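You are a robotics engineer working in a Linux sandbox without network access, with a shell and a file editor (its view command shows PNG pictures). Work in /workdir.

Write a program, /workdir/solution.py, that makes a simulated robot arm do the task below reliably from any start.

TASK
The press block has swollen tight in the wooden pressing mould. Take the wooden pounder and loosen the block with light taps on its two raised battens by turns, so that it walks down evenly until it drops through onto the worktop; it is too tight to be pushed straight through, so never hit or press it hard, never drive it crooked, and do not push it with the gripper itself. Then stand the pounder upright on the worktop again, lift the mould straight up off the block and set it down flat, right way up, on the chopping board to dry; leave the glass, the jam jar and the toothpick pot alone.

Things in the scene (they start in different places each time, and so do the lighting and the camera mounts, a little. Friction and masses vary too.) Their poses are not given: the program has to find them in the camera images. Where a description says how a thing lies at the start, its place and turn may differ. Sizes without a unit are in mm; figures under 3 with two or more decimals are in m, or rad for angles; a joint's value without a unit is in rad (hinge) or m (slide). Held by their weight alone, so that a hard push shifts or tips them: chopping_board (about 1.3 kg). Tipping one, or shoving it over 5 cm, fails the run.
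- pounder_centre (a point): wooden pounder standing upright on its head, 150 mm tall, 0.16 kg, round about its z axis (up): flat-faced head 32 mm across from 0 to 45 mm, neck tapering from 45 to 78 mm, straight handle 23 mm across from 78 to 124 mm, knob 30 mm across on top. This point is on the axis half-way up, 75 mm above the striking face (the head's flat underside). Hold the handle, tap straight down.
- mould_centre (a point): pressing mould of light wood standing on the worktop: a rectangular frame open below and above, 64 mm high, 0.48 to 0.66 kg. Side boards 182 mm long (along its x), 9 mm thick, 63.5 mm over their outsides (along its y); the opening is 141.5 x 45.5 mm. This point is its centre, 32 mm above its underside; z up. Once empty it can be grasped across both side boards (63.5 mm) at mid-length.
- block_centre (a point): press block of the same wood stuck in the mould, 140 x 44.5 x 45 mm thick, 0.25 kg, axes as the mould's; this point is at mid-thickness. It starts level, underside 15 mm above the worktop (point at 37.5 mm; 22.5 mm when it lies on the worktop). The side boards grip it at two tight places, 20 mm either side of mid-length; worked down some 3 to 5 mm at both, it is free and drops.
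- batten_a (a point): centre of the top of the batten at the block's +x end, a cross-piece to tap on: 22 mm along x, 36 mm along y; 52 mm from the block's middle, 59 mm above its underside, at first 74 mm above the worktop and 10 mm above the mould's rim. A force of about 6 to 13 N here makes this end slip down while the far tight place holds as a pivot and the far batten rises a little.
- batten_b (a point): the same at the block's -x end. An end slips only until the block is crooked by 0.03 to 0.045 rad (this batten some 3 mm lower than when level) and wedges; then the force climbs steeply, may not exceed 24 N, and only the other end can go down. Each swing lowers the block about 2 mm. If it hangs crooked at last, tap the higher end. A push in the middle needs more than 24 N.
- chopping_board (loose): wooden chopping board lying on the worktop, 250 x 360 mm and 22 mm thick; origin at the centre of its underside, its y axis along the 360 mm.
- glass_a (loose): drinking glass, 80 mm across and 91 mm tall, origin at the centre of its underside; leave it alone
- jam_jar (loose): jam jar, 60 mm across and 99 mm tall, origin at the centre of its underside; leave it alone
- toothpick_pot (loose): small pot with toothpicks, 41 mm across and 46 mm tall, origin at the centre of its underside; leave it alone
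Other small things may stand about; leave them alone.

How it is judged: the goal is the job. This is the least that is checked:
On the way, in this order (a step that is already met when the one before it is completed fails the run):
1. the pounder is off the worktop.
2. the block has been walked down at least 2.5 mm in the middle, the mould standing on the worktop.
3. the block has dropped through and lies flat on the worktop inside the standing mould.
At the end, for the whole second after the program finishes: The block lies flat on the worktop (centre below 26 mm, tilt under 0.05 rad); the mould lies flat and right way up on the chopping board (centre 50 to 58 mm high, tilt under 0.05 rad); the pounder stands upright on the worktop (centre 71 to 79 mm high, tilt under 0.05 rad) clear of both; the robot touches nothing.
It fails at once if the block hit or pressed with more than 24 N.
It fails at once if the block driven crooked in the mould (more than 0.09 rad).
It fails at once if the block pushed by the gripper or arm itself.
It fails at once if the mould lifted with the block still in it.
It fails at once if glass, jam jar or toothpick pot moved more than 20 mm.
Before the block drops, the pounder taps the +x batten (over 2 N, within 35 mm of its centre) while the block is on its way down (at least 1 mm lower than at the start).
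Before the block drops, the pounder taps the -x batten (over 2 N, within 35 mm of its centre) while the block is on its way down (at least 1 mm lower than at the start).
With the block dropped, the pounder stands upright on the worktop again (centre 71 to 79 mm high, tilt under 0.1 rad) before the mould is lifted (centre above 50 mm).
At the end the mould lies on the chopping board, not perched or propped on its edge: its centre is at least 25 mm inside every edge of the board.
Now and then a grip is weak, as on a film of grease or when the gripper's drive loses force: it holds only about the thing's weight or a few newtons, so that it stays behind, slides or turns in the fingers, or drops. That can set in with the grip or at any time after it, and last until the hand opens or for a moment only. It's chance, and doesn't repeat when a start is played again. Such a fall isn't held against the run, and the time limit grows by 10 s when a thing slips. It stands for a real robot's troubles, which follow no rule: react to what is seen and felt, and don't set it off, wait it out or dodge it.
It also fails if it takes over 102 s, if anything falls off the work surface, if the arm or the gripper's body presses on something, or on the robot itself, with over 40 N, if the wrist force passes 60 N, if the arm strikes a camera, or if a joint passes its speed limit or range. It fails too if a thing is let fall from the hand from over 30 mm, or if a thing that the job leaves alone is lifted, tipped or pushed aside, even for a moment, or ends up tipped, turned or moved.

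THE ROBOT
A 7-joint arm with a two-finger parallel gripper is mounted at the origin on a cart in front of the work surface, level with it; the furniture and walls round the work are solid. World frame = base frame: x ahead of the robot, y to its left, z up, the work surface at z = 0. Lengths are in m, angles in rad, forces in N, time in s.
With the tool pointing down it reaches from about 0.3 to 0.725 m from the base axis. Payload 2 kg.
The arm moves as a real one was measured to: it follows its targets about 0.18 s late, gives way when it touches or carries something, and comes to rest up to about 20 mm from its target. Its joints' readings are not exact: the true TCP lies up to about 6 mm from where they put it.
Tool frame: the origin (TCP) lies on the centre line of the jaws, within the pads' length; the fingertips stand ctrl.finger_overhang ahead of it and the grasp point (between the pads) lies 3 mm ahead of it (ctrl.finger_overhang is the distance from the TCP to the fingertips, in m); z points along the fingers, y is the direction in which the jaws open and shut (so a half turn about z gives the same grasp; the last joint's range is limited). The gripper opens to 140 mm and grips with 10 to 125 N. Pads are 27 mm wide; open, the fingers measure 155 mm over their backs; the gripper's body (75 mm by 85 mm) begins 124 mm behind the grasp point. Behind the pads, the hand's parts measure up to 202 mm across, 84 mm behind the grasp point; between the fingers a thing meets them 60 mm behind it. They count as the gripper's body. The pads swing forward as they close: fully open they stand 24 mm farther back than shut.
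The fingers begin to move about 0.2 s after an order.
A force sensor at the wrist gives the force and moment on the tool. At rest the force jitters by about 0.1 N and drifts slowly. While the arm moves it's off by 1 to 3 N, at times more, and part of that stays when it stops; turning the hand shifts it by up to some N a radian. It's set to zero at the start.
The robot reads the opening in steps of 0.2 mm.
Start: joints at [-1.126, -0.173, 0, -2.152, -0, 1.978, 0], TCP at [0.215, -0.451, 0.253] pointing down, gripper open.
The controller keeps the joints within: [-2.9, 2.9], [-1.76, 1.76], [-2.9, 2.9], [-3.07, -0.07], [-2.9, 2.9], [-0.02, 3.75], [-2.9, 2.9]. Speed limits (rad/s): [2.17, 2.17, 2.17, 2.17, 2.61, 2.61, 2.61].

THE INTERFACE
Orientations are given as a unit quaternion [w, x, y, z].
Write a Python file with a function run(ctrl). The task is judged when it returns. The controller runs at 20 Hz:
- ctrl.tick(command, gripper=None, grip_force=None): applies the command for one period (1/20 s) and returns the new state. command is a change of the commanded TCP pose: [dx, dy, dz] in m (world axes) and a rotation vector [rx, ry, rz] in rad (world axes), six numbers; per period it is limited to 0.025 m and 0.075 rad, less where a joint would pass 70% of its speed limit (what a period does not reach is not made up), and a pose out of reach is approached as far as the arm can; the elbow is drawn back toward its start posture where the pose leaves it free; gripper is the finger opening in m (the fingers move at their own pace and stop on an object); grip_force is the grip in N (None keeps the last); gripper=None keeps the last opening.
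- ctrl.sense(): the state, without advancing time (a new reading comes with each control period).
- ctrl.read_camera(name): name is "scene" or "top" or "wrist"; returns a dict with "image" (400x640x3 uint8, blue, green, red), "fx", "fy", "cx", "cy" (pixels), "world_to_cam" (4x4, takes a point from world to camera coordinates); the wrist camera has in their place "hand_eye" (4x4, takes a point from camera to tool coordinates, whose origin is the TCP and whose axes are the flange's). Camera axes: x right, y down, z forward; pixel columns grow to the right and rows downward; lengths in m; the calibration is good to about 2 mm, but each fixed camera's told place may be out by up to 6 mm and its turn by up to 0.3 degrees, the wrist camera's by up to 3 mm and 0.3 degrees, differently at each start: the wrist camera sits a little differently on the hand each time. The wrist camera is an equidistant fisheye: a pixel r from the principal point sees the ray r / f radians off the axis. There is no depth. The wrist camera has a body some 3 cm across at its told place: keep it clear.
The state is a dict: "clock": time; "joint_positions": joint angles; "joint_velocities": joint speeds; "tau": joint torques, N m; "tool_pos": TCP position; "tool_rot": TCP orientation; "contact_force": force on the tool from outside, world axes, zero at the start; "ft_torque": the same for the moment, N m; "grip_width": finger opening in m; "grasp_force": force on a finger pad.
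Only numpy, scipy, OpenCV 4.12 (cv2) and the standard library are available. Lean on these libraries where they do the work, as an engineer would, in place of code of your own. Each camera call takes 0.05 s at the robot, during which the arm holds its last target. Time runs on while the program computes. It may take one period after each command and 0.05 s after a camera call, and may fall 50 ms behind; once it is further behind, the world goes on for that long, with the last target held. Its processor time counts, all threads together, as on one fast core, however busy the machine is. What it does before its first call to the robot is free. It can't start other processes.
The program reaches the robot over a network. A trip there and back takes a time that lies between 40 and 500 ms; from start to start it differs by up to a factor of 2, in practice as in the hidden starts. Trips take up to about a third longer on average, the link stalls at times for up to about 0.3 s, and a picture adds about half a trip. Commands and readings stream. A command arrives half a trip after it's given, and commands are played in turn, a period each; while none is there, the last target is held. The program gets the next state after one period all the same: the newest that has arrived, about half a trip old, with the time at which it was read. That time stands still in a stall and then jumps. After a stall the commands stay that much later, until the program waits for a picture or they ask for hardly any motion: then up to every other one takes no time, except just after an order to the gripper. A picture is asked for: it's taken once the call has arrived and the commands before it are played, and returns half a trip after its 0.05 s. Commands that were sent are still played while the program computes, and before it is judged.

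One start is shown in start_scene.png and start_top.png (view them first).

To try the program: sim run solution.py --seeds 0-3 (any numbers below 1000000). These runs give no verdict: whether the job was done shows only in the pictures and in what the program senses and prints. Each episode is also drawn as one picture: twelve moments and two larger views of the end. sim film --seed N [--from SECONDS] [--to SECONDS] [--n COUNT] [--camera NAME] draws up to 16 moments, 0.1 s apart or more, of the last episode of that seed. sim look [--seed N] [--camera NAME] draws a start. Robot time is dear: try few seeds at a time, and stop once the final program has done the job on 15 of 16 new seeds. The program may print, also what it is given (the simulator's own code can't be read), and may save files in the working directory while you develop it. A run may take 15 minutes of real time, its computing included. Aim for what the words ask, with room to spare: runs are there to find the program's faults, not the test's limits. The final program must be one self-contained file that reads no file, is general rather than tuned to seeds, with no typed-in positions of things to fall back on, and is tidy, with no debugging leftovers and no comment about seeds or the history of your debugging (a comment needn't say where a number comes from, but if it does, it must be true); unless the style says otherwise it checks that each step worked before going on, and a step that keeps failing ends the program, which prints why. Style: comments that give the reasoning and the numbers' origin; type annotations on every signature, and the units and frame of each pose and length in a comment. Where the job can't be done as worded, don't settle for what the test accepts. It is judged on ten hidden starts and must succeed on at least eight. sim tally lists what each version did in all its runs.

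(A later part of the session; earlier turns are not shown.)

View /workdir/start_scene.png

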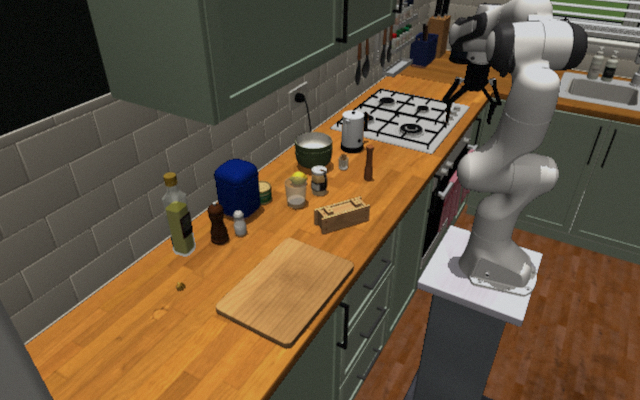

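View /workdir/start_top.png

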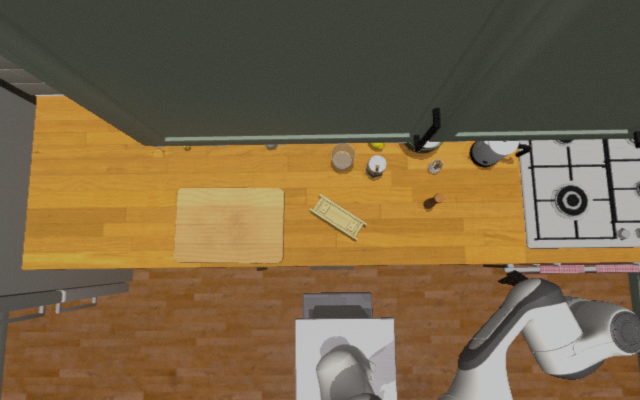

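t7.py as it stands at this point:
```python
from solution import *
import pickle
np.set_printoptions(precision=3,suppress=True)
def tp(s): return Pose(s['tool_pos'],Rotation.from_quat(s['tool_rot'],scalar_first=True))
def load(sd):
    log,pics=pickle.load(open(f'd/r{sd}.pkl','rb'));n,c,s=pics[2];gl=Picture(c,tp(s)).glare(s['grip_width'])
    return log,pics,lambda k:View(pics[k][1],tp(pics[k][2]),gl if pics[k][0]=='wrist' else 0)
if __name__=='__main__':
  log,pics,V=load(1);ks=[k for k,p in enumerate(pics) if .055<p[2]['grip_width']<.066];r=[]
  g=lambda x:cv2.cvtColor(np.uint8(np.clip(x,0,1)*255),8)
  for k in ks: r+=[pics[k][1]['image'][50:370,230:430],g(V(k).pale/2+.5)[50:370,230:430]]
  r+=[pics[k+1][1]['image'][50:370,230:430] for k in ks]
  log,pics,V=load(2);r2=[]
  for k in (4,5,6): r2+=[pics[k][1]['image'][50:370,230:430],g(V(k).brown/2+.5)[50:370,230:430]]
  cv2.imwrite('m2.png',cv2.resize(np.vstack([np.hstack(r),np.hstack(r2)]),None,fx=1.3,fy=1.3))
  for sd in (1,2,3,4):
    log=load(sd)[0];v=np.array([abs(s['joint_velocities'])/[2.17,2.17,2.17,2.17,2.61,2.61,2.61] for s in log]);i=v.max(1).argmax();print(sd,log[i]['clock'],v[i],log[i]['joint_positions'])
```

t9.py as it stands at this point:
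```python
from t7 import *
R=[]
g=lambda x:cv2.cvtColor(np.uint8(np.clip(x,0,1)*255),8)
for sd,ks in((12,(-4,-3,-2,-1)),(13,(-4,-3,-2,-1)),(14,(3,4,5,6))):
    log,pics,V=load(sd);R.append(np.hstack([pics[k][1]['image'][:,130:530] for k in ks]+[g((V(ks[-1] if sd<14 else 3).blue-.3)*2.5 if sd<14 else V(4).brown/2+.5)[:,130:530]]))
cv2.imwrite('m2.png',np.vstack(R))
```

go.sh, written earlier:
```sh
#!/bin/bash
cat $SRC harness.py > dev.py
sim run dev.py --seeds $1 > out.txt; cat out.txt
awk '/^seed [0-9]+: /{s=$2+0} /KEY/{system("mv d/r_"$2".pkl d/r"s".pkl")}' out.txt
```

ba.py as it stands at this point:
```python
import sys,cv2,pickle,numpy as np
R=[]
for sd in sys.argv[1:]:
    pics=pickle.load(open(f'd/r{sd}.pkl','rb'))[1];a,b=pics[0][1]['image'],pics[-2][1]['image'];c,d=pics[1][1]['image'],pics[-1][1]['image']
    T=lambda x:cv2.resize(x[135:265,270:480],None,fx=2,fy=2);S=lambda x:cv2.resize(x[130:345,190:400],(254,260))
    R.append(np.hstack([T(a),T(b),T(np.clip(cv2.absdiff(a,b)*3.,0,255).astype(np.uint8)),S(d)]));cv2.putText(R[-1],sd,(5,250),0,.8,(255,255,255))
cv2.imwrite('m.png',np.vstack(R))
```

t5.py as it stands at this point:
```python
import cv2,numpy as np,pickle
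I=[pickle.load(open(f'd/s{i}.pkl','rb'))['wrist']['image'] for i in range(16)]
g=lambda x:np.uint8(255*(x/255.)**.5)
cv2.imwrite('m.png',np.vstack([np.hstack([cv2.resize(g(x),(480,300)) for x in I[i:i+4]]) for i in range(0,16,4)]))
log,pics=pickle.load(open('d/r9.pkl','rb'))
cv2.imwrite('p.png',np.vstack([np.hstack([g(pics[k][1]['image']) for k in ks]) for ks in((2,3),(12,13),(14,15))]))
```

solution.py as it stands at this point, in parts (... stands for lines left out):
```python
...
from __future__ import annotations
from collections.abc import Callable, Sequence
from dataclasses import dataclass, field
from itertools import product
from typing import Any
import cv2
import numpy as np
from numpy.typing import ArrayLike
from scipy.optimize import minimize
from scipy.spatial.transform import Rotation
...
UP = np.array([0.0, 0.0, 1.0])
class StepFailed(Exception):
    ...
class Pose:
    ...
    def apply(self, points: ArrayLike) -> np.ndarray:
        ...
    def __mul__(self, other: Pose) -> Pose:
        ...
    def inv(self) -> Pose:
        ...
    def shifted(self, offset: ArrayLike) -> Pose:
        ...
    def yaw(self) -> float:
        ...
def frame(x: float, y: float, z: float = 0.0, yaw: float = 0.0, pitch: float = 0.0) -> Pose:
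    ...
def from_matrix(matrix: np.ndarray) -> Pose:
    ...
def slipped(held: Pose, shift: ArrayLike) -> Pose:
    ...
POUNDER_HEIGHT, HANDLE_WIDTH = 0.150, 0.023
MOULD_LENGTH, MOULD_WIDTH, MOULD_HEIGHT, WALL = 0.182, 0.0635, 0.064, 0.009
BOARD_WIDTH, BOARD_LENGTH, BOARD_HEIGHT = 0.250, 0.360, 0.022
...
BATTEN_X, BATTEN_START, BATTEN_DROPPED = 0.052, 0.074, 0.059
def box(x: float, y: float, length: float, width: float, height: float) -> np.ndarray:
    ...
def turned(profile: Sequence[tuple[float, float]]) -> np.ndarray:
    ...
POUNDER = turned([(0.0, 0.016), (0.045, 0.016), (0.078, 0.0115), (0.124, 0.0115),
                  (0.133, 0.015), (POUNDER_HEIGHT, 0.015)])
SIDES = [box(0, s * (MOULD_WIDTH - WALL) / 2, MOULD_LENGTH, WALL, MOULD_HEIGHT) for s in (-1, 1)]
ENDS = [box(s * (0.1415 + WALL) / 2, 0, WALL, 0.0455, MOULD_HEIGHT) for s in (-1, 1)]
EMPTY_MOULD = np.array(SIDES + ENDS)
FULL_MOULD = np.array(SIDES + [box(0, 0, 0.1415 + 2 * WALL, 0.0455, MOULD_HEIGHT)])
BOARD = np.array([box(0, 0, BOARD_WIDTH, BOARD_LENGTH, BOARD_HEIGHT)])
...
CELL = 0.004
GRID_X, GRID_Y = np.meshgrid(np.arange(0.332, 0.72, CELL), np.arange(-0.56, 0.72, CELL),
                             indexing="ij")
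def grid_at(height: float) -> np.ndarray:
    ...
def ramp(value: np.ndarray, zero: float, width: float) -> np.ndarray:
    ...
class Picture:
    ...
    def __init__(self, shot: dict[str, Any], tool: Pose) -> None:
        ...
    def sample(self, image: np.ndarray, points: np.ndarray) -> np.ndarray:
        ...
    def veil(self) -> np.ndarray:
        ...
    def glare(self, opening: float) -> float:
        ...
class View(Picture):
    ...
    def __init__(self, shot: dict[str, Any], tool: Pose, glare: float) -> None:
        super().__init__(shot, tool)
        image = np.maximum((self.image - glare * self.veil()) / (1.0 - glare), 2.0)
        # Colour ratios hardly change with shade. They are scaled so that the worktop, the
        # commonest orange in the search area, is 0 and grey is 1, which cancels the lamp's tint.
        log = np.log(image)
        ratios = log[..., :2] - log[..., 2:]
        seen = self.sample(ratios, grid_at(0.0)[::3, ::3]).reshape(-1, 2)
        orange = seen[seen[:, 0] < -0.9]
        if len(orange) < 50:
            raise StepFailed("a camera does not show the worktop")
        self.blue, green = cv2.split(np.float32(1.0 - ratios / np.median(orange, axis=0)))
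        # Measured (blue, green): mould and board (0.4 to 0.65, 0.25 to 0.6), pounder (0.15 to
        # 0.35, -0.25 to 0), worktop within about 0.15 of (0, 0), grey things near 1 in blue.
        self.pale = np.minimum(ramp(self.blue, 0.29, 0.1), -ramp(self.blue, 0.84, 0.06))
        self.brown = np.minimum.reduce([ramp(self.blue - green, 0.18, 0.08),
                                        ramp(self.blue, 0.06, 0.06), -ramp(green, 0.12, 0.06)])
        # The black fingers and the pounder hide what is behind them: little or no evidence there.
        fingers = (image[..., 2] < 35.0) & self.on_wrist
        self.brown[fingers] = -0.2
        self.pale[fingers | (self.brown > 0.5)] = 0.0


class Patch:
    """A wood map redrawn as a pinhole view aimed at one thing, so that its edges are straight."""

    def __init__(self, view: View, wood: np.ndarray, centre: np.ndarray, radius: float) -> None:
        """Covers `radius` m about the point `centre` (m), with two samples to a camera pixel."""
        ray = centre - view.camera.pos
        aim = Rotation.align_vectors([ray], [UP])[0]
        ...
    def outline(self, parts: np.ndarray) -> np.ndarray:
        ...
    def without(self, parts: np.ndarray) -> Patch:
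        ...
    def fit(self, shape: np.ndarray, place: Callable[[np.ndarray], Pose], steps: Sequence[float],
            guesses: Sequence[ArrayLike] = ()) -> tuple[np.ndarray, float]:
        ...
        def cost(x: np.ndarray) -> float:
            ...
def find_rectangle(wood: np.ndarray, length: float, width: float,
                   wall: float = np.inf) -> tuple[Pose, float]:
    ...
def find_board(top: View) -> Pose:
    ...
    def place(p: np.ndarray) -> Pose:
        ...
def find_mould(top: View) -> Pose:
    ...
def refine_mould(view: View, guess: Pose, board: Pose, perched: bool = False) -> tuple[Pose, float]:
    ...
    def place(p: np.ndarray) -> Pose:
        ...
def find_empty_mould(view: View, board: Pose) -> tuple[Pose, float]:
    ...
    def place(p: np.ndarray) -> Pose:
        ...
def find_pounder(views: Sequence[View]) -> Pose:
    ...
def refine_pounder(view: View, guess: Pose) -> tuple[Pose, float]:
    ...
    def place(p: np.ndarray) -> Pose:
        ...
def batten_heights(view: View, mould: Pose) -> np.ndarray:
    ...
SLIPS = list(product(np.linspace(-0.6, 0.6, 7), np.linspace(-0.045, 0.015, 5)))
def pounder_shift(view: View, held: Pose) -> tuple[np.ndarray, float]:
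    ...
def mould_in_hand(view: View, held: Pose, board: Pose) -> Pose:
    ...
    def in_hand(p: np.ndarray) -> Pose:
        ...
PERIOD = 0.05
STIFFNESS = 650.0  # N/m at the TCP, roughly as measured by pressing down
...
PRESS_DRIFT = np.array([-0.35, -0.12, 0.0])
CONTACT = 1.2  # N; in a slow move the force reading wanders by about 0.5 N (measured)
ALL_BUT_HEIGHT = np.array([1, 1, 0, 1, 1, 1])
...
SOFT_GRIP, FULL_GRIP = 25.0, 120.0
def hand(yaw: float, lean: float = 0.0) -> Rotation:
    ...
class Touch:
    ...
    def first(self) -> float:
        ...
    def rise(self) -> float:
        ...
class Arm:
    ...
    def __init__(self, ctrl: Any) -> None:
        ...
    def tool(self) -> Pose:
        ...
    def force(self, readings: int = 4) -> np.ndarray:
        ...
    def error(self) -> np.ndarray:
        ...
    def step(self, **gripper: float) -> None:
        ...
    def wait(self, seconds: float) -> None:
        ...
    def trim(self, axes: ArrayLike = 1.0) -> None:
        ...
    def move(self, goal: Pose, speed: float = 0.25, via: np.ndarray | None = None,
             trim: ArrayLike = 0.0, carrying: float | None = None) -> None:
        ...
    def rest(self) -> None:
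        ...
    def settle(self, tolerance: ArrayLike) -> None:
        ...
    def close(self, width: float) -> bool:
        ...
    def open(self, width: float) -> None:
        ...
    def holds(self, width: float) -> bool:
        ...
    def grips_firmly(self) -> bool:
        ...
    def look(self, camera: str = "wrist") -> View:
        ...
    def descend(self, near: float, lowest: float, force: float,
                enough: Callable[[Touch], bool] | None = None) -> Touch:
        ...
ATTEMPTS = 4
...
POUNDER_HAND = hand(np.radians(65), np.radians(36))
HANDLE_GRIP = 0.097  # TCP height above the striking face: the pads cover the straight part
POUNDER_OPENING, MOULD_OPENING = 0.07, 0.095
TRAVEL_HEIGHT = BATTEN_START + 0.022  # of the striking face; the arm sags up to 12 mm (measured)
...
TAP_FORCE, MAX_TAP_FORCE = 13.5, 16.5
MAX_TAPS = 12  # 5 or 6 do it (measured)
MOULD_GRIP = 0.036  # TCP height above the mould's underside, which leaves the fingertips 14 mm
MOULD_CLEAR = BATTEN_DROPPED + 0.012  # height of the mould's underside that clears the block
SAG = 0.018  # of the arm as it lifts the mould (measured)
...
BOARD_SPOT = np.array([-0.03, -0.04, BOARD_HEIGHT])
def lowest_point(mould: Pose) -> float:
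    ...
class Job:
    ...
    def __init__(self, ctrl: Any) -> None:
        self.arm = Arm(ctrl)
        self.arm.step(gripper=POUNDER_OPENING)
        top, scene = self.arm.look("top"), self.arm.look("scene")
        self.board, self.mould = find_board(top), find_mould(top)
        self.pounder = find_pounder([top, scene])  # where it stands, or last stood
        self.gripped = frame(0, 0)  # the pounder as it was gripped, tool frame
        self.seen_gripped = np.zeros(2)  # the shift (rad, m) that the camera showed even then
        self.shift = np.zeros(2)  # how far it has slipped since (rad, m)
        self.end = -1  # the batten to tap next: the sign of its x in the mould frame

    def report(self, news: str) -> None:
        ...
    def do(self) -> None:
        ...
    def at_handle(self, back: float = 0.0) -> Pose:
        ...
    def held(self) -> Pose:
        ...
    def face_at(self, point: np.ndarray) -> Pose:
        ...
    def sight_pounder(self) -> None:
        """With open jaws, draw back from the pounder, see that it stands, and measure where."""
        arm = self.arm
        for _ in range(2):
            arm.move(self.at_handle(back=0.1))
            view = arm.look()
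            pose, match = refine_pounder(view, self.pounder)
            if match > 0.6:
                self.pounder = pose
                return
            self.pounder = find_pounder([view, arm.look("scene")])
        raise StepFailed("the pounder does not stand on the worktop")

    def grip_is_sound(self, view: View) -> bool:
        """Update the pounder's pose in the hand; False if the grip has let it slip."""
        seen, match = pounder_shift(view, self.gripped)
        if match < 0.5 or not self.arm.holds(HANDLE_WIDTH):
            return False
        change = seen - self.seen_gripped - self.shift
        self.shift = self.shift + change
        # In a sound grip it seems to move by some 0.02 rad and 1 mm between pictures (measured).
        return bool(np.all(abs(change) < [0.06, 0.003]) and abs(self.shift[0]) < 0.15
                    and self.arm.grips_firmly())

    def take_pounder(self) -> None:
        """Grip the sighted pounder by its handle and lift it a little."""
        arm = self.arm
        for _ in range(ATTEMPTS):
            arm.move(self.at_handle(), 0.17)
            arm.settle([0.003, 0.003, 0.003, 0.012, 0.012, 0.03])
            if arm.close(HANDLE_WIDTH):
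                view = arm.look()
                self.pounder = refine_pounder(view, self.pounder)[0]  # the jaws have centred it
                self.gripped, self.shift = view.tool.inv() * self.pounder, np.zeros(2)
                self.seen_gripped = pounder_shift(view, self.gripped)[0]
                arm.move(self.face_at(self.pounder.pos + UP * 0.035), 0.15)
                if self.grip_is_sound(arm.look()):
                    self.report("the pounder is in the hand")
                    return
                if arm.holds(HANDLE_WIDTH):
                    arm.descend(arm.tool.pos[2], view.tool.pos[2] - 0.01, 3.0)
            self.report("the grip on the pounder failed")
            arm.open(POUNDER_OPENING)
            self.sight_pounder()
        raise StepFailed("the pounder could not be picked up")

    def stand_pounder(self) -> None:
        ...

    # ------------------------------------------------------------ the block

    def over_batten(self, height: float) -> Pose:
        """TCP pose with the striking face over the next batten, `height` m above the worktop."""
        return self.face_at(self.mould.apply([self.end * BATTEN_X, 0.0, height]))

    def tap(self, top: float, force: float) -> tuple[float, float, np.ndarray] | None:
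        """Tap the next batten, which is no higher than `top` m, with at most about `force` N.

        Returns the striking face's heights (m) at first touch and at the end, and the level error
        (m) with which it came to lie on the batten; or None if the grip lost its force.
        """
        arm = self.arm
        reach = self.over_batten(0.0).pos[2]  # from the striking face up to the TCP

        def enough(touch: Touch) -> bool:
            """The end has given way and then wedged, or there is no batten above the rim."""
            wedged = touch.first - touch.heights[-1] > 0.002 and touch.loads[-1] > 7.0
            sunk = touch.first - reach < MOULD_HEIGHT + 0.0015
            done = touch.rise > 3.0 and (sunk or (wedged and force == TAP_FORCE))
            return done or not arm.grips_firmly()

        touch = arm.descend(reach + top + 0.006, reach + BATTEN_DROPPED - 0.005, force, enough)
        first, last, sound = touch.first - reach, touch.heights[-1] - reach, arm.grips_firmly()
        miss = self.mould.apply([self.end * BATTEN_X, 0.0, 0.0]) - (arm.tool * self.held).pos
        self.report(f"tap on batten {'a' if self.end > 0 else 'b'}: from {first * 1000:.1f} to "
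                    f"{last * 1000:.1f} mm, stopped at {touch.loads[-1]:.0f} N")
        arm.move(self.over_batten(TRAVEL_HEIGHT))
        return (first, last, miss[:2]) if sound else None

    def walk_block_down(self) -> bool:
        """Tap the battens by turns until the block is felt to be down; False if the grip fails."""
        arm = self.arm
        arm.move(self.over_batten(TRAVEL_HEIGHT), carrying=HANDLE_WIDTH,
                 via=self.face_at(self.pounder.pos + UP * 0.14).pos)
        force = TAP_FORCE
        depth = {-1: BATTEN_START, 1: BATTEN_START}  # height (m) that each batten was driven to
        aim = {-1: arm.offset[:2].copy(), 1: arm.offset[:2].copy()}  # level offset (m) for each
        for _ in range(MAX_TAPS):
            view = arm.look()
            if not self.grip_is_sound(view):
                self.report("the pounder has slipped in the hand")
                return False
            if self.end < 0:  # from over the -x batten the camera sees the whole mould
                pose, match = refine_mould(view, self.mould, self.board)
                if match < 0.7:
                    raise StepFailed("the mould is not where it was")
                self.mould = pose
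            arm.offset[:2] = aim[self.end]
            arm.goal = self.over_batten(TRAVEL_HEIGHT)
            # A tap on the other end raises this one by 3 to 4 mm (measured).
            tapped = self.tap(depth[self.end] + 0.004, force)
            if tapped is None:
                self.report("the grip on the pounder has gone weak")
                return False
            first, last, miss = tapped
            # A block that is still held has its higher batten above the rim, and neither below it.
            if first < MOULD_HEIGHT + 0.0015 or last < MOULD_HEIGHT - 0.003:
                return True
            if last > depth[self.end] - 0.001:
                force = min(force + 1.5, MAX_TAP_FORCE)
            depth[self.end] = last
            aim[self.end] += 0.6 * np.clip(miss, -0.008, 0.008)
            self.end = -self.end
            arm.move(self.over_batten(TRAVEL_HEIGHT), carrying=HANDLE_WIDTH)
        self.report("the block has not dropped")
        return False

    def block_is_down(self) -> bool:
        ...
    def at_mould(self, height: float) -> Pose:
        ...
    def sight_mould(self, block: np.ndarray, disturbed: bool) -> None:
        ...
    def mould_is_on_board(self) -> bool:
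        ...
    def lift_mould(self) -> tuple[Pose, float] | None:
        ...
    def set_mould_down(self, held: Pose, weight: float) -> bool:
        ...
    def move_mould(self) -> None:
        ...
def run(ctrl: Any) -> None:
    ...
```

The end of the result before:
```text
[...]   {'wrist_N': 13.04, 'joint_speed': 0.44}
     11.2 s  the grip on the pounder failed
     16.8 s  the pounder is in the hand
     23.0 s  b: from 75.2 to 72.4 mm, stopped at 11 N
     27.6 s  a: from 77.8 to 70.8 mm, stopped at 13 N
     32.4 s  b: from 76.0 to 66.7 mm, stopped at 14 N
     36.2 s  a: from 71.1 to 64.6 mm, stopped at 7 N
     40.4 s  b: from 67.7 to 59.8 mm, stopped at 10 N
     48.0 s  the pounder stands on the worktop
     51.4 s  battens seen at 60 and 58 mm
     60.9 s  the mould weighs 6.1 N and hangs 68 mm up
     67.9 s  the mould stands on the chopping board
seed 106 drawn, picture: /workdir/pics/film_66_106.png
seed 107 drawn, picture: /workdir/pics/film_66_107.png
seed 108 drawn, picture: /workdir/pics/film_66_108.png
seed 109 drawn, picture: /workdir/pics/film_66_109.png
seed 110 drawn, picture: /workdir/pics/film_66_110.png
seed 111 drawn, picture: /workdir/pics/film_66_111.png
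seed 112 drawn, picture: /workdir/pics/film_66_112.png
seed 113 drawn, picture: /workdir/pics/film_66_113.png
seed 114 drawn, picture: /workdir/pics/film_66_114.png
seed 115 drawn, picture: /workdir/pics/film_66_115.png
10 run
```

```bash
cd /workdir; cat > stop.py <<'E'

def _halt(s): raise StepFailed('dev stop')
Job.stand_pounder=_halt
E
SRC="solution.py stop.py" ./go.sh 106; cat > t9.py <<'E'
from t7 import *
log,pics,V=load(106);R=[]
g=lambda x:cv2.cvtColor(np.uint8(np.clip(x,0,1)*255),8)
print(Picture(pics[2][1],tp(pics[2][2])).glare(.07))
for k in (2,4,5):
    v=V(k);R.append(np.hstack([x[:,130:530] for x in (pics[k][1]['image'],g(v.brown/2+.5),g(v.pale/2+.5),g(v.blue+.2))]))
cv2.imwrite('m2.png',np.vstack(R))
E
python3 t9.py
```

View /workdir/m2.png

```text
seed 106: ran (13.04 s, 0.65 s of it while the program computed)
  peaks (forces smoothed over 0.04 s; joint_speed as a share of its limit): {'wrist_N': 2.84, 'joint_speed': 0.44}
  printed:
           refine_pounder (array([ 0.4386, -0.2614,  0.    ]), array([0., 0.])) 0.87
           refine_pounder (array([ 0.4425, -0.26  ,  0.    ]), array([0., 0.])) 0.87
           pounder_shift [ 0.0446 -0.0035] 0.94
           pounder_shift [ 0.0483 -0.0036] 0.95
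      9.0 s  the pounder is in the hand
           pounder_shift [0.5201 0.0063] 0.79
     11.0 s  the pounder has slipped in the hand
    Stopped: dev stop
    WEAK []
    force peaks []
    KEY 84263979
seed 106 drawn, picture: /workdir/pics/film_67_106.png
1 run
0.5455794930458069
```

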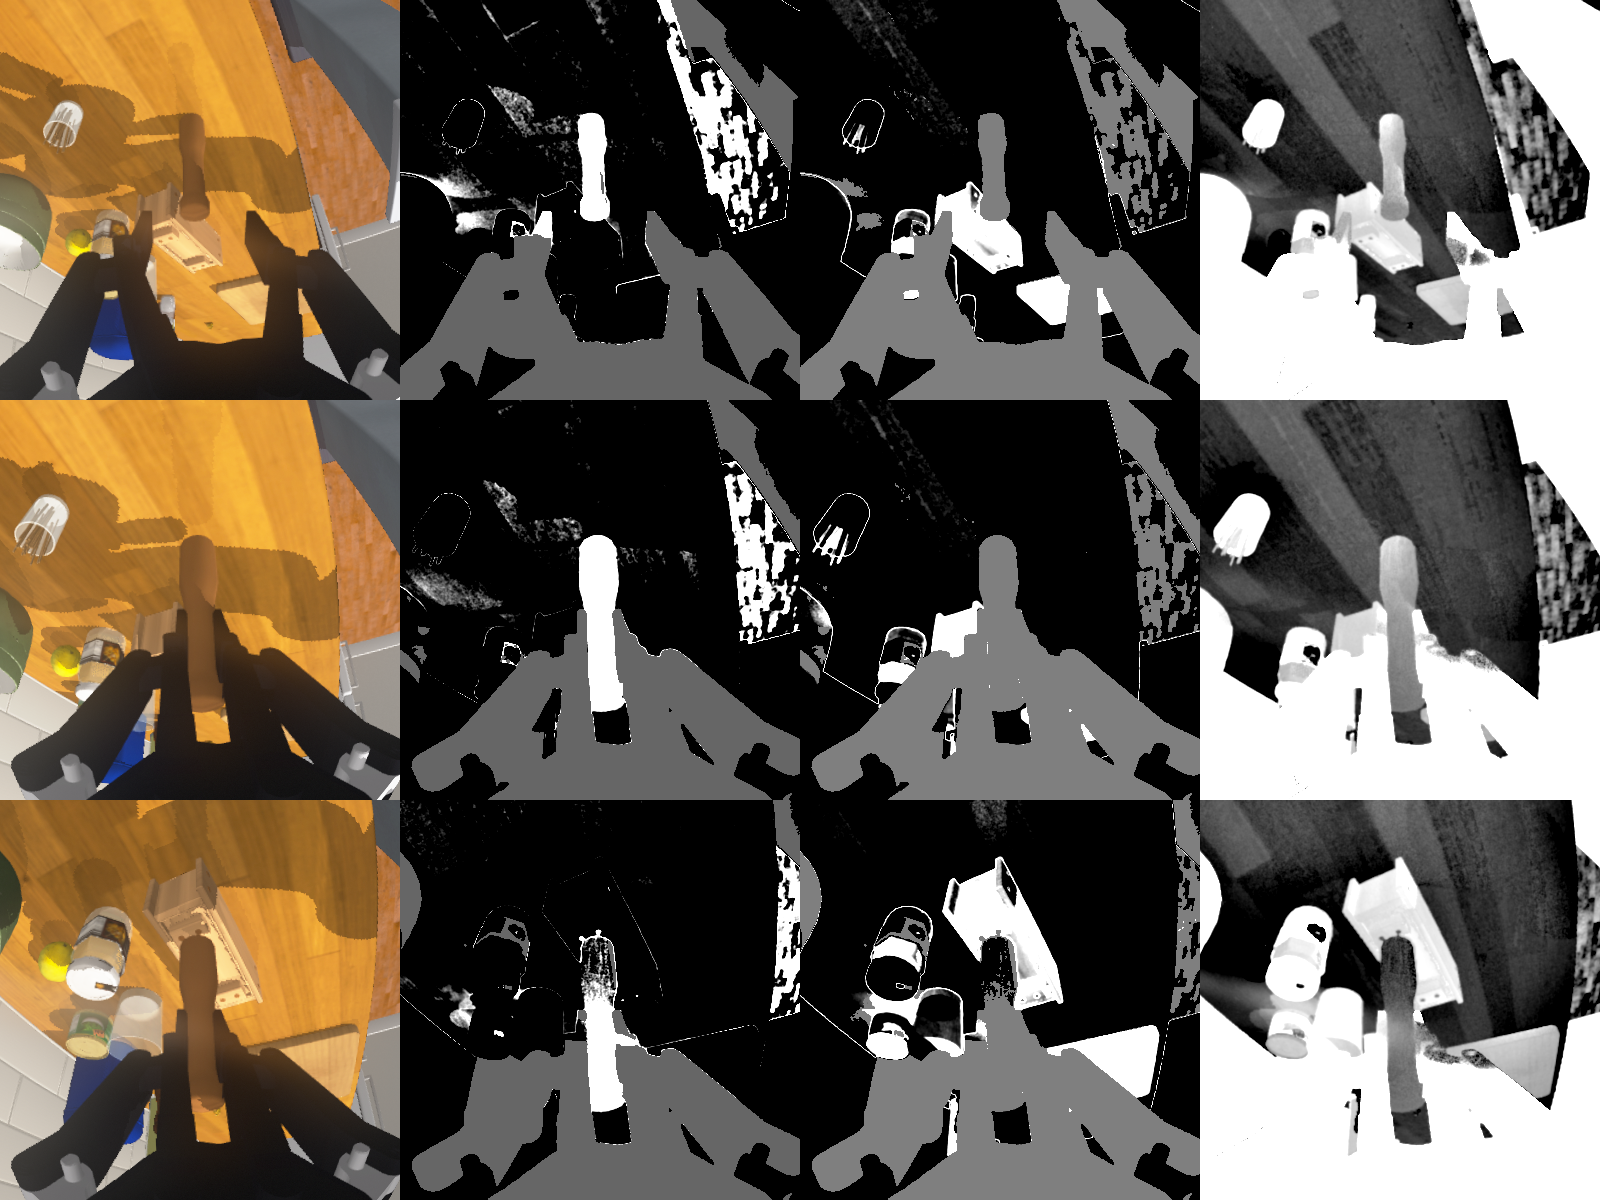

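```bash
cd /workdir; cp solution.py old.py; python3 - <<'E'
s=open('solution.py').read()
def rep(a,b):
    global s
    assert s.count(a)==1,a
    s=s.replace(a,b)
def between(a,b,new):
    global s
    i=s.index(a);j=s.index(b,i);s=s[:i]+new+s[j:]
between('''        super().__init__(shot, tool)''','class Patch:','''        """`glare` is the veil's share of the picture, as measured at the fingers."""
        super().__init__(shot, tool)
        # A smudge is not equally thick everywhere, so a pixel counts as wood if it looks like it
        # with somewhat less or more of the veil taken out.
        veil = self.veil()
        shares = [glare / 2, glare, max(glare, 0.25)] if self.on_wrist else [0.0, 0.25]
        images = [np.maximum((self.image - share * veil) / (1.0 - share), 2.0) for share in shares]
        colours = [self.colours(image) for image in images]
        self.blue = colours[0][0]
        # Measured (blue, green): mould and board (0.4 to 0.65, 0.25 to 0.6), pounder (0.15 to
        # 0.35, -0.25 to 0), worktop within about 0.15 of (0, 0), grey things near 1 in blue.
        self.pale = np.max([np.minimum(ramp(blue, 0.29, 0.1), -ramp(blue, 0.84, 0.06))
                            for blue, _ in colours[:-1]], axis=0)
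        self.brown = np.max([np.min([ramp(blue - green, 0.18, 0.08), ramp(blue, 0.06, 0.06),
                                     -ramp(green, 0.12, 0.06)], axis=0)
                             for blue, green in colours], axis=0)
        # The black fingers and the pounder hide what is behind them: little or no evidence there.
        fingers = (images[-2][..., 2] < 35.0) & self.on_wrist
        self.brown[fingers] = -0.2
        self.pale[fingers | (self.brown > 0.5)] = 0.0

    def colours(self, image: np.ndarray) -> Sequence[np.ndarray]:
        """Maps of blue and of green against red, which hardly change with shade.

        They are scaled so that the worktop, the commonest orange in the search area, is 0 and grey
        is 1, which cancels the lamp's tint.
        """
        log = np.log(image)
        ratios = log[..., :2] - log[..., 2:]
        seen = self.sample(ratios, grid_at(0.0)[::3, ::3]).reshape(-1, 2)
        orange = seen[seen[:, 0] < -0.9]
        if len(orange) < 50:
            raise StepFailed("a camera does not show the worktop")
        return cv2.split(np.float32(1.0 - ratios / np.median(orange, axis=0)))


''')
rep('''        if match < 0.5 or not self.arm.holds(HANDLE_WIDTH):
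            return False
''','''        if not self.arm.holds(HANDLE_WIDTH):
            return False
        # Good pictures match within about 0.04 of the first (measured); after a poor one go by feel.
        if match < self.match_gripped - 0.08:
            return self.arm.grips_firmly()
''')
rep("self.seen_gripped = pounder_shift(view, self.gripped)[0]","self.seen_gripped, self.match_gripped = pounder_shift(view, self.gripped)")
rep('''        self.shift = np.zeros(2)  # how''','''        self.match_gripped = 1.0  # and how well that picture matched
        self.shift = np.zeros(2)  # how''')
rep("def tap(self, top: float, force","def tap(self, depth: float, force")
rep("Tap the next batten, which is no higher than `top` m, with at most about `force` N.","Tap the next batten, last driven to the height `depth` (m), with up to about `force` N.")
rep('''            """The end has given way and then wedged, or there is no batten above the rim."""
            wedged = touch.first - touch.heights[-1] > 0.002 and touch.loads[-1] > 7.0
            sunk = touch.first - reach < MOULD_HEIGHT + 0.0015
            done = touch.rise > 3.0 and (sunk or (wedged and force == TAP_FORCE))
            return done or not arm.grips_firmly()

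        touch = arm.descend(reach + top + 0.006,''','''            """The end has gone its 2 mm further and wedged, or no batten is above the rim."""
            swung = touch.heights[-1] - reach < depth - 0.002 and touch.loads[-1] > 7.0
            sunk = touch.first - reach < MOULD_HEIGHT + 0.0015
            return (touch.rise > 3.0 and (swung or sunk)) or not arm.grips_firmly()

        # The tap on the other end has raised this one by up to 5 mm (measured).
        touch = arm.descend(reach + depth + 0.01,''')
rep('''            # A tap on the other end raises this one by 3 to 4 mm (measured).
            tapped = self.tap(depth[self.end] + 0.004, force)''','''            tapped = self.tap(depth[self.end], force)''')
open('solution.py','w').write(s)
E
cat > t10.py <<'E'
import sys,pickle,numpy as np,cv2,importlib,time
from scipy.spatial.transform import Rotation
S=importlib.import_module(sys.argv[1]);np.set_printoptions(precision=3,suppress=True,linewidth=170)
tp=lambda s:S.Pose(s['tool_pos'],Rotation.from_quat(s['tool_rot'],scalar_first=True))
rng=np.random.default_rng(0);Y,X=np.mgrid[:400,:640]
for sd,n in [(106,0),(9,0),(13,0),(1,0),(4,0)]+[(s,k) for s in (100,101,102,103,105,3,6,8,11) for k in (0,1,2)]:
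    log,pics=pickle.load(open(f'd/r{sd}.pkl','rb'))
    c=rng.uniform([200,40],[440,300]);pk=rng.uniform(.35,.6);A=(pk*np.exp(-((X-c[0])**2+(Y-c[1])**2)/2/130**2))[...,None]*(n>0)
    def shot(k):
        d=dict(pics[k][1]);im=d['image'].astype(np.float32);B=cv2.resize(cv2.GaussianBlur(cv2.resize(im,(80,50),interpolation=3),(0,0),5),(640,400));d['image']=(im*(1-A)+A*B).astype(np.uint8);return d
    gl=S.Picture(shot(2),tp(pics[2][2])).glare(.07)
    if n and S.Picture(pics[2][1],tp(pics[2][2])).glare(.07)>.15: continue
    V=lambda k:S.View(shot(k),tp(pics[k][2]),gl)
    T,Sc=[S.View(pics[k][1],tp(pics[k][2]),0) for k in (0,1)];b=S.find_board(T);m=S.find_mould(T);p=S.find_pounder([T,Sc])
    p,pm=S.refine_pounder(V(2),p);v=V(3);p,_=S.refine_pounder(v,p);held=v.tool.inv()*p;z,m0=S.pounder_shift(v,held)
    ks=[k for k in range(4,9) if k<len(pics) and pics[k][0]=='wrist' and pics[k][2]['grip_width']<.03];r=[S.pounder_shift(V(k),held) for k in ks]
    ch=np.array([x[0]-z for x in r]);mm=np.array([x[1] for x in r])-m0
    k=[k for k in ks if pics[k][2]['tool_pos'][2]>.17][0];mo,mt=S.refine_mould(V(k),m,b)
    kb=[k for k,q in enumerate(pics) if q[0]=='wrist' and q[2]['grip_width']>.06 and q[2]['tool_pos'][2]>.18 and q[2]['tool_pos'][1]>-.12];o=''
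    if kb:
        v=V(kb[0]);m2,mt2=S.refine_mould(v,mo,b);o='%s %.2f'%(S.batten_heights(v,m2)*1e3,mt2)
        ke=max(k for k,q in enumerate(pics) if q[0]=='wrist');o+=' end %.2f'%S.find_empty_mould(V(ke),b)[1]
    print(sd,n,'gl %.2f pm %.2f turn %.3f slide %.1f dm %.2f'%(gl,pm,abs(ch[:,0]).max(),abs(ch[:,1]).max()*1e3,mm.min()),(mo.pos[:2]*1e3).round(1),'%.2f'%mt,o)
E
python3 t10.py old > a.txt & python3 t10.py solution > b.txt; wait; cat a.txt; echo; cat b.txt
```

```text
106 0 gl 0.55 pm 0.87 turn 0.476 slide 9.7 dm -0.15 [540.5 -80.9] 0.56 
9 0 gl 0.41 pm 0.83 turn 0.057 slide 0.8 dm -0.05 [512.6 -29.2] 0.98 [59.5 60. ] 0.97 end 0.86
13 0 gl 0.27 pm 0.84 turn 0.023 slide 0.4 dm -0.03 [516.6  23.7] 0.97 [61.5 60.5] 0.98 end 0.79
1 0 gl 0.29 pm 0.86 turn 0.014 slide 0.5 dm -0.01 [536.8  27.2] 0.97 [58.5 59.5] 0.98 end 0.89
4 0 gl 0.29 pm 0.82 turn 0.020 slide 0.2 dm -0.03 [490.6 -28.5] 0.95 [61.  59.5] 0.97 end 0.87
100 0 gl 0.37 pm 0.72 turn 0.021 slide 0.2 dm -0.03 [475.  -31.4] 0.96 [62. 62.] 0.95 end 0.89
101 0 gl 0.00 pm 0.82 turn 0.017 slide 1.6 dm -0.04 [488.8 -59.2] 0.97 [58.5 59. ] 0.97 end 0.89
101 1 gl 0.35 pm 0.82 turn 0.028 slide 1.4 dm -0.04 [488.9 -59.2] 0.97 [58.5 59. ] 0.97 end 0.89
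101 2 gl 0.27 pm 0.81 turn 0.021 slide 1.1 dm -0.04 [488.9 -58.8] 0.97 [58. 59.] 0.98 end 0.88
102 0 gl 0.00 pm 0.71 turn 0.015 slide 0.5 dm -0.01 [471.   37.5] 0.96 [60. 59.] 0.97 end 0.93
102 1 gl 0.48 pm 0.76 turn 0.026 slide 0.6 dm -0.04 [471.   37.4] 0.87 [60. 59.] 0.80 end 0.90
102 2 gl 0.35 pm 0.72 turn 0.021 slide 0.5 dm -0.01 [471.   37.2] 0.96 [59.5 58.5] 0.97 end 0.92
103 0 gl 0.42 pm 0.86 turn 0.044 slide 0.6 dm -0.08 [484.4 -50.7] 0.91 [60. 60.] 0.92 end 0.88
105 0 gl 0.00 pm 0.81 turn 0.012 slide 0.3 dm -0.01 [458.8  81.4] 0.97 [58.5 58.5] 0.97 end 0.85
105 1 gl 0.21 pm 0.75 turn 0.010 slide 0.6 dm -0.01 [458.7  82.2] 0.97 [58.5 58. ] 0.97 end 0.75
105 2 gl 0.19 pm 0.78 turn 0.010 slide 0.3 dm -0.00 [458.7  81.8] 0.98 [58. 58.] 0.98 end 0.75
3 0 gl 0.00 pm 0.81 turn 0.012 slide 0.2 dm -0.01 [494.9  -6. ] 0.97 [58.5 59. ] 0.97 end 0.91
3 1 gl 0.34 pm 0.60 turn 0.371 slide 5.7 dm -0.14 [495.  -6.] 0.97 [58.5 59. ] 0.98 end 0.91
3 2 gl 0.29 pm 0.83 turn 0.016 slide 0.7 dm -0.01 [494.9  -6.3] 0.98 [58.5 59. ] 0.98 end 0.91
6 0 gl 0.00 pm 0.79 turn 0.009 slide 1.8 dm -0.03 [448.   35.9] 0.97 [60.  60.5] 0.98 end 0.89
6 1 gl 0.37 pm 0.82 turn 0.007 slide 1.7 dm -0.01 [447.8  34.8] 0.97 [59.5 60. ] 0.98 end 0.90
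6 2 gl 0.53 pm 0.82 turn 0.024 slide 1.5 dm -0.08 [447.8  34.8] 0.97 [59.5 60. ] 0.97 end 0.89
8 0 gl 0.00 pm 0.85 turn 0.010 slide 0.2 dm -0.02 [462.   37.7] 0.97 [59. 60.] 0.97 end 0.87
8 1 gl 0.48 pm 0.86 turn 0.030 slide 0.2 dm -0.02 [461.9  37.6] 0.98 [59.5 60. ] 0.98 end 0.84
8 2 gl 0.48 pm 0.87 turn 0.028 slide 0.2 dm -0.01 [462.   37.6] 0.98 [60.  60.5] 0.98 end 0.81
11 0 gl 0.00 pm 0.81 turn 0.012 slide 0.5 dm -0.01 [437.   4.] 0.96 [61.  60.5] 0.98 end 0.90
11 1 gl 0.22 pm 0.81 turn 0.012 slide 0.2 dm -0.02 [436.9   3.6] 0.96 [60.5 60.5] 0.98 end 0.88
11 2 gl 0.39 pm 0.84 turn 0.018 slide 0.5 dm -0.02 [436.6   3.2] 0.96 [60.5 60.5] 0.98 end 0.84

106 0 gl 0.55 pm 0.87 turn 0.023 slide 0.5 dm -0.03 [540.5 -80.9] 0.97 
9 0 gl 0.41 pm 0.83 turn 0.057 slide 0.7 dm -0.04 [512.6 -29.2] 0.98 [59.5 60. ] 0.98 end 0.74
13 0 gl 0.27 pm 0.84 turn 0.023 slide 0.2 dm -0.03 [516.6  23.7] 0.97 [61.5 60.5] 0.98 end 0.67
1 0 gl 0.29 pm 0.86 turn 0.014 slide 0.5 dm -0.01 [536.7  26.9] 0.97 [59. 60.] 0.98 end 0.87
4 0 gl 0.29 pm 0.82 turn 0.024 slide 0.3 dm -0.03 [490.6 -28.5] 0.95 [61.  59.5] 0.97 end 0.88
100 0 gl 0.37 pm 0.72 turn 0.017 slide 0.2 dm -0.02 [475.  -31.4] 0.97 [62.  61.5] 0.98 end 0.86
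101 0 gl 0.00 pm 0.85 turn 0.033 slide 1.2 dm -0.04 [488.9 -58.8] 0.97 [58. 59.] 0.98 end 0.89
101 1 gl 0.35 pm 0.82 turn 0.023 slide 1.3 dm -0.04 [488.7 -59. ] 0.97 [58.5 59. ] 0.98 end 0.88
101 2 gl 0.27 pm 0.81 turn 0.020 slide 1.0 dm -0.04 [488.9 -58.8] 0.97 [58. 59.] 0.98 end 0.87
102 0 gl 0.00 pm 0.79 turn 0.024 slide 0.6 dm -0.02 [471.2  37.2] 0.96 [59.5 59. ] 0.97 end 0.93
102 1 gl 0.48 pm 0.76 turn 0.026 slide 0.6 dm -0.04 [470.9  36.9] 0.97 [60. 59.] 0.98 end 0.88
102 2 gl 0.35 pm 0.72 turn 0.022 slide 0.4 dm -0.01 [471.   37.2] 0.96 [59.5 58.5] 0.97 end 0.92
103 0 gl 0.42 pm 0.87 turn 0.030 slide 0.5 dm -0.01 [484.4 -50.5] 0.98 [60. 60.] 0.98 end 0.76
105 0 gl 0.00 pm 0.88 turn 0.025 slide 0.7 dm -0.01 [458.7  81.5] 0.98 [59.5 59. ] 0.98 end 0.85
105 1 gl 0.21 pm 0.78 turn 0.013 slide 0.4 dm -0.01 [458.6  82.4] 0.97 [58. 58.] 0.97 end 0.66
105 2 gl 0.19 pm 0.81 turn 0.017 slide 0.5 dm -0.00 [458.7  81.8] 0.98 [58. 58.] 0.98 end 0.65
3 0 gl 0.00 pm 0.87 turn 0.027 slide 0.6 dm -0.00 [494.9  -6.1] 0.97 [58.5 59. ] 0.98 end 0.91
3 1 gl 0.34 pm 0.60 turn 0.389 slide 6.8 dm -0.14 [495.  -6.] 0.97 [58.5 59. ] 0.98 end 0.81
3 2 gl 0.29 pm 0.83 turn 0.012 slide 0.6 dm -0.01 [494.9  -6.3] 0.98 [58.5 59. ] 0.98 end 0.90
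6 0 gl 0.00 pm 0.86 turn 0.021 slide 1.6 dm -0.02 [447.9  36. ] 0.97 [60.  60.5] 0.98 end 0.89
6 1 gl 0.37 pm 0.82 turn 0.011 slide 1.6 dm -0.01 [447.8  34.8] 0.98 [59.5 60. ] 0.98 end 0.83
6 2 gl 0.53 pm 0.82 turn 0.021 slide 1.7 dm -0.08 [447.8  34.8] 0.97 [61. 61.] 0.98 end 0.77
8 0 gl 0.00 pm 0.90 turn 0.041 slide 0.3 dm -0.02 [461.9  37.5] 0.98 [59.5 60. ] 0.98 end 0.87
8 1 gl 0.48 pm 0.86 turn 0.033 slide 0.2 dm -0.02 [462.   37.8] 0.98 [59.  59.5] 0.98 end 0.65
8 2 gl 0.48 pm 0.87 turn 0.026 slide 0.4 dm -0.02 [462.1  37.6] 0.98 [59.5 60. ] 0.98 end 0.71
11 0 gl 0.00 pm 0.86 turn 0.017 slide 0.3 dm -0.02 [437.   4.] 0.96 [60. 60.] 0.98 end 0.90
11 1 gl 0.22 pm 0.82 turn 0.015 slide 0.3 dm -0.01 [436.9   3.6] 0.96 [60.5 60.5] 0.98 end 0.87
11 2 gl 0.39 pm 0.83 turn 0.015 slide 0.4 dm -0.02 [436.6   3.2] 0.96 [60.5 60.5] 0.98 end 0.78
```

```bash
cd /workdir; python3 - <<'E'
s=open('solution.py').read()
def rep(a,b):
    global s
    assert s.count(a)==1,a
    s=s.replace(a,b)
rep("shares = [glare / 2, glare, max(glare, 0.25)] if self.on_wrist else [0.0, 0.25]","shares = [glare / 2, glare, min(glare + 0.2, 0.65)]")
rep("self.blue = colours[0][0]","self.blue = colours[1][0]")
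rep("in colours[:-1]]","in colours[:2]]")
rep("images[-2]","images[1]")
rep("if match > 0.6:","if match > 0.45:")
rep("Good pictures match within about 0.04 of the first (measured); after a poor one go by feel.","Good pictures match within some 0.04 of the first (measured); if not, go by feel.")
rep("move by some 0.02 rad and 1 mm between pictures (measured).","move by up to some 0.04 rad and 2 mm (measured).")
open('solution.py','w').write(s)
E
python3 t10.py solution; awk 'length>100{print FNR}' solution.py
python3 - <<'E'
from t7 import *
for i in range(16):
    D=pickle.load(open(f'd/s{i}.pkl','rb'));Vs=[View(D[n],tp(D['s']),0) for n in ('top','scene')]
    M=cv2.blur(np.min([np.mean([v.sample(v.brown,grid_at(z)) for z in np.linspace(.01,.14,7)],0) for v in Vs],0),(3,3));p=find_pounder(Vs);far=np.hypot(GRID_X-p.pos[0],GRID_Y-p.pos[1])>.04
    print(p.pos[:2],'%.2f %.2f'%(M.max(),M[far].max()),end='; ')
E
sim run solution.py --seeds 106 | grep -v printed; sim run solution.py --seeds 109 | grep -v printed
```

```text
106 0 gl 0.55 pm 0.88 turn 0.017 slide 0.3 dm -0.02 [540.5 -80.7] 0.97 
9 0 gl 0.41 pm 0.88 turn 0.058 slide 0.3 dm -0.04 [512.7 -29.6] 0.98 [59.5 60. ] 0.98 end 0.88
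13 0 gl 0.27 pm 0.86 turn 0.051 slide 0.5 dm -0.03 [516.5  23.4] 0.97 [61.  60.5] 0.98 end 0.79
1 0 gl 0.29 pm 0.89 turn 0.023 slide 0.7 dm -0.01 [536.8  27.2] 0.97 [59. 60.] 0.98 end 0.89
4 0 gl 0.29 pm 0.85 turn 0.021 slide 0.5 dm -0.03 [490.5 -28.8] 0.95 [61.5 60. ] 0.97 end 0.87
100 0 gl 0.37 pm 0.78 turn 0.052 slide 0.8 dm -0.02 [474.8 -31.6] 0.97 [62. 62.] 0.98 end 0.88
101 0 gl 0.00 pm 0.84 turn 0.024 slide 1.3 dm -0.04 [488.9 -58.8] 0.97 [58. 59.] 0.98 end 0.89
101 1 gl 0.35 pm 0.86 turn 0.538 slide 6.2 dm -0.10 [488.8 -58.8] 0.97 [58.5 59.5] 0.98 end 0.89
101 2 gl 0.27 pm 0.85 turn 0.040 slide 1.4 dm -0.04 [488.9 -58.8] 0.97 [58. 59.] 0.98 end 0.88
102 0 gl 0.00 pm 0.77 turn 0.030 slide 0.5 dm -0.02 [471.2  37.2] 0.96 [59.5 59. ] 0.97 end 0.93
102 1 gl 0.48 pm 0.82 turn 0.026 slide 0.6 dm -0.03 [471.   36.8] 0.98 [60.5 59. ] 0.98 end 0.90
102 2 gl 0.35 pm 0.80 turn 0.023 slide 0.6 dm -0.02 [471.   36.9] 0.96 [60. 59.] 0.97 end 0.92
103 0 gl 0.42 pm 0.88 turn 0.276 slide 2.4 dm -0.11 [484.3 -50.7] 0.98 [60.5 60. ] 0.98 end 0.86
105 0 gl 0.00 pm 0.86 turn 0.022 slide 0.3 dm -0.01 [458.7  81.5] 0.98 [59. 59.] 0.98 end 0.85
105 1 gl 0.21 pm 0.84 turn 0.023 slide 0.2 dm -0.00 [458.5  81.9] 0.97 [59.  58.5] 0.97 end 0.75
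105 2 gl 0.19 pm 0.85 turn 0.018 slide 0.6 dm -0.01 [458.5  81.6] 0.98 [58.5 58.5] 0.98 end 0.75
3 0 gl 0.00 pm 0.86 turn 0.016 slide 0.6 dm -0.01 [494.9  -6. ] 0.97 [58.5 59. ] 0.97 end 0.91
3 1 gl 0.34 pm 0.85 turn 0.041 slide 0.8 dm -0.02 [494.8  -6. ] 0.97 [58.5 59. ] 0.98 end 0.91
3 2 gl 0.29 pm 0.88 turn 0.200 slide 1.8 dm -0.03 [495.   -6.1] 0.98 [59. 59.] 0.98 end 0.91
6 0 gl 0.00 pm 0.84 turn 0.013 slide 1.8 dm -0.02 [447.9  36. ] 0.97 [59.5 60. ] 0.98 end 0.89
6 1 gl 0.37 pm 0.87 turn 0.011 slide 1.4 dm -0.01 [447.7  35.3] 0.98 [60.5 60.5] 0.98 end 0.90
6 2 gl 0.53 pm 0.86 turn 0.016 slide 1.6 dm -0.04 [447.7  35.3] 0.98 [60.  60.5] 0.98 end 0.89
8 0 gl 0.00 pm 0.89 turn 0.026 slide 0.5 dm -0.02 [461.9  37.5] 0.98 [59.5 60. ] 0.98 end 0.87
8 1 gl 0.48 pm 0.92 turn 0.107 slide 0.9 dm 0.00 [461.9  37.5] 0.98 [59.5 60. ] 0.98 end 0.84
8 2 gl 0.48 pm 0.91 turn 0.101 slide 1.0 dm 0.00 [462.   37.6] 0.98 [59.5 60. ] 0.98 end 0.81
11 0 gl 0.00 pm 0.86 turn 0.020 slide 0.2 dm -0.02 [437.   4.] 0.96 [61.  60.5] 0.98 end 0.90
11 1 gl 0.22 pm 0.87 turn 0.034 slide 0.2 dm -0.01 [436.9   3.6] 0.96 [60.5 60.5] 0.98 end 0.88
11 2 gl 0.39 pm 0.89 turn 0.022 slide 0.3 dm -0.02 [436.6   3.2] 0.96 [60.5 60.5] 0.98 end 0.84
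[ 0.496 -0.212] 0.94 -0.12; [ 0.512 -0.296] 0.81 -0.13; [ 0.5  -0.22] 0.70 0.09; [ 0.46  -0.288] 0.85 -0.01; [ 0.552 -0.264] 0.93 -0.18; [ 0.444 -0.252] 0.26 -0.41; [ 0.488 -0.304] 0.88 -0.37; [ 0.52  -0.312] 0.74 -0.24; [ 0.428 -0.316] 0.89 -0.14; [ 0.476 -0.304] 0.60 -0.15; [ 0.44  -0.256] 1.00 -0.34; [ 0.548 -0.252] 0.75 0.15; [ 0.468 -0.272] 0.96 -0.38; [ 0.508 -0.208] 0.89 -0.59; [ 0.528 -0.276] 0.91 -0.00; [ 0.44 -0.24] 0.54 -0.80; seed 106: ran (64.64 s, 1.29 s of it while the program computed)
  peaks (forces smoothed over 0.04 s; joint_speed as a share of its limit): {'wrist_N': 13.83, 'joint_speed': 0.44}
      9.0 s  the pounder is in the hand
     13.5 s  tap on batten b: from 75.1 to 71.6 mm, stopped at 13 N
     19.1 s  tap on batten a: from 75.5 to 70.9 mm, stopped at 12 N
     23.9 s  tap on batten b: from 75.9 to 68.8 mm, stopped at 14 N
     27.9 s  tap on batten a: from 75.5 to 66.5 mm, stopped at 10 N
     31.9 s  tap on batten b: from 71.7 to 64.0 mm, stopped at 9 N
     35.8 s  tap on batten a: from 68.7 to 59.7 mm, stopped at 7 N
     44.6 s  the pounder stands on the worktop
     46.2 s  battens seen at 61 and 60 mm
     55.0 s  the mould weighs 4.5 N and hangs 71 mm up
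     63.1 s  the mould stands on the chopping board
seed 106 drawn, picture: /workdir/pics/film_68_106.png
1 run
seed 109: ran (68.02 s, 1.23 s of it while the program computed)
  peaks (forces smoothed over 0.04 s; joint_speed as a share of its limit): {'wrist_N': 14.96, 'joint_speed': 0.43}
      9.2 s  the pounder is in the hand
     15.7 s  tap on batten b: from 76.1 to 71.6 mm, stopped at 13 N
     19.7 s  tap on batten a: from 77.4 to 71.5 mm, stopped at 12 N
     24.5 s  tap on batten b: from 74.8 to 69.1 mm, stopped at 13 N
     28.5 s  tap on batten a: from 75.5 to 66.8 mm, stopped at 9 N
     32.5 s  tap on batten b: from 69.8 to 63.8 mm, stopped at 8 N
     36.1 s  tap on batten a: from 62.0 to 60.5 mm, stopped at 5 N
     45.3 s  the pounder stands on the worktop
     48.9 s  battens seen at 60 and 60 mm
     59.6 s  the mould weighs 5.8 N and hangs 74 mm up
     66.6 s  the mould stands on the chopping board
seed 109 drawn, picture: /workdir/pics/film_69_109.png
1 run
```

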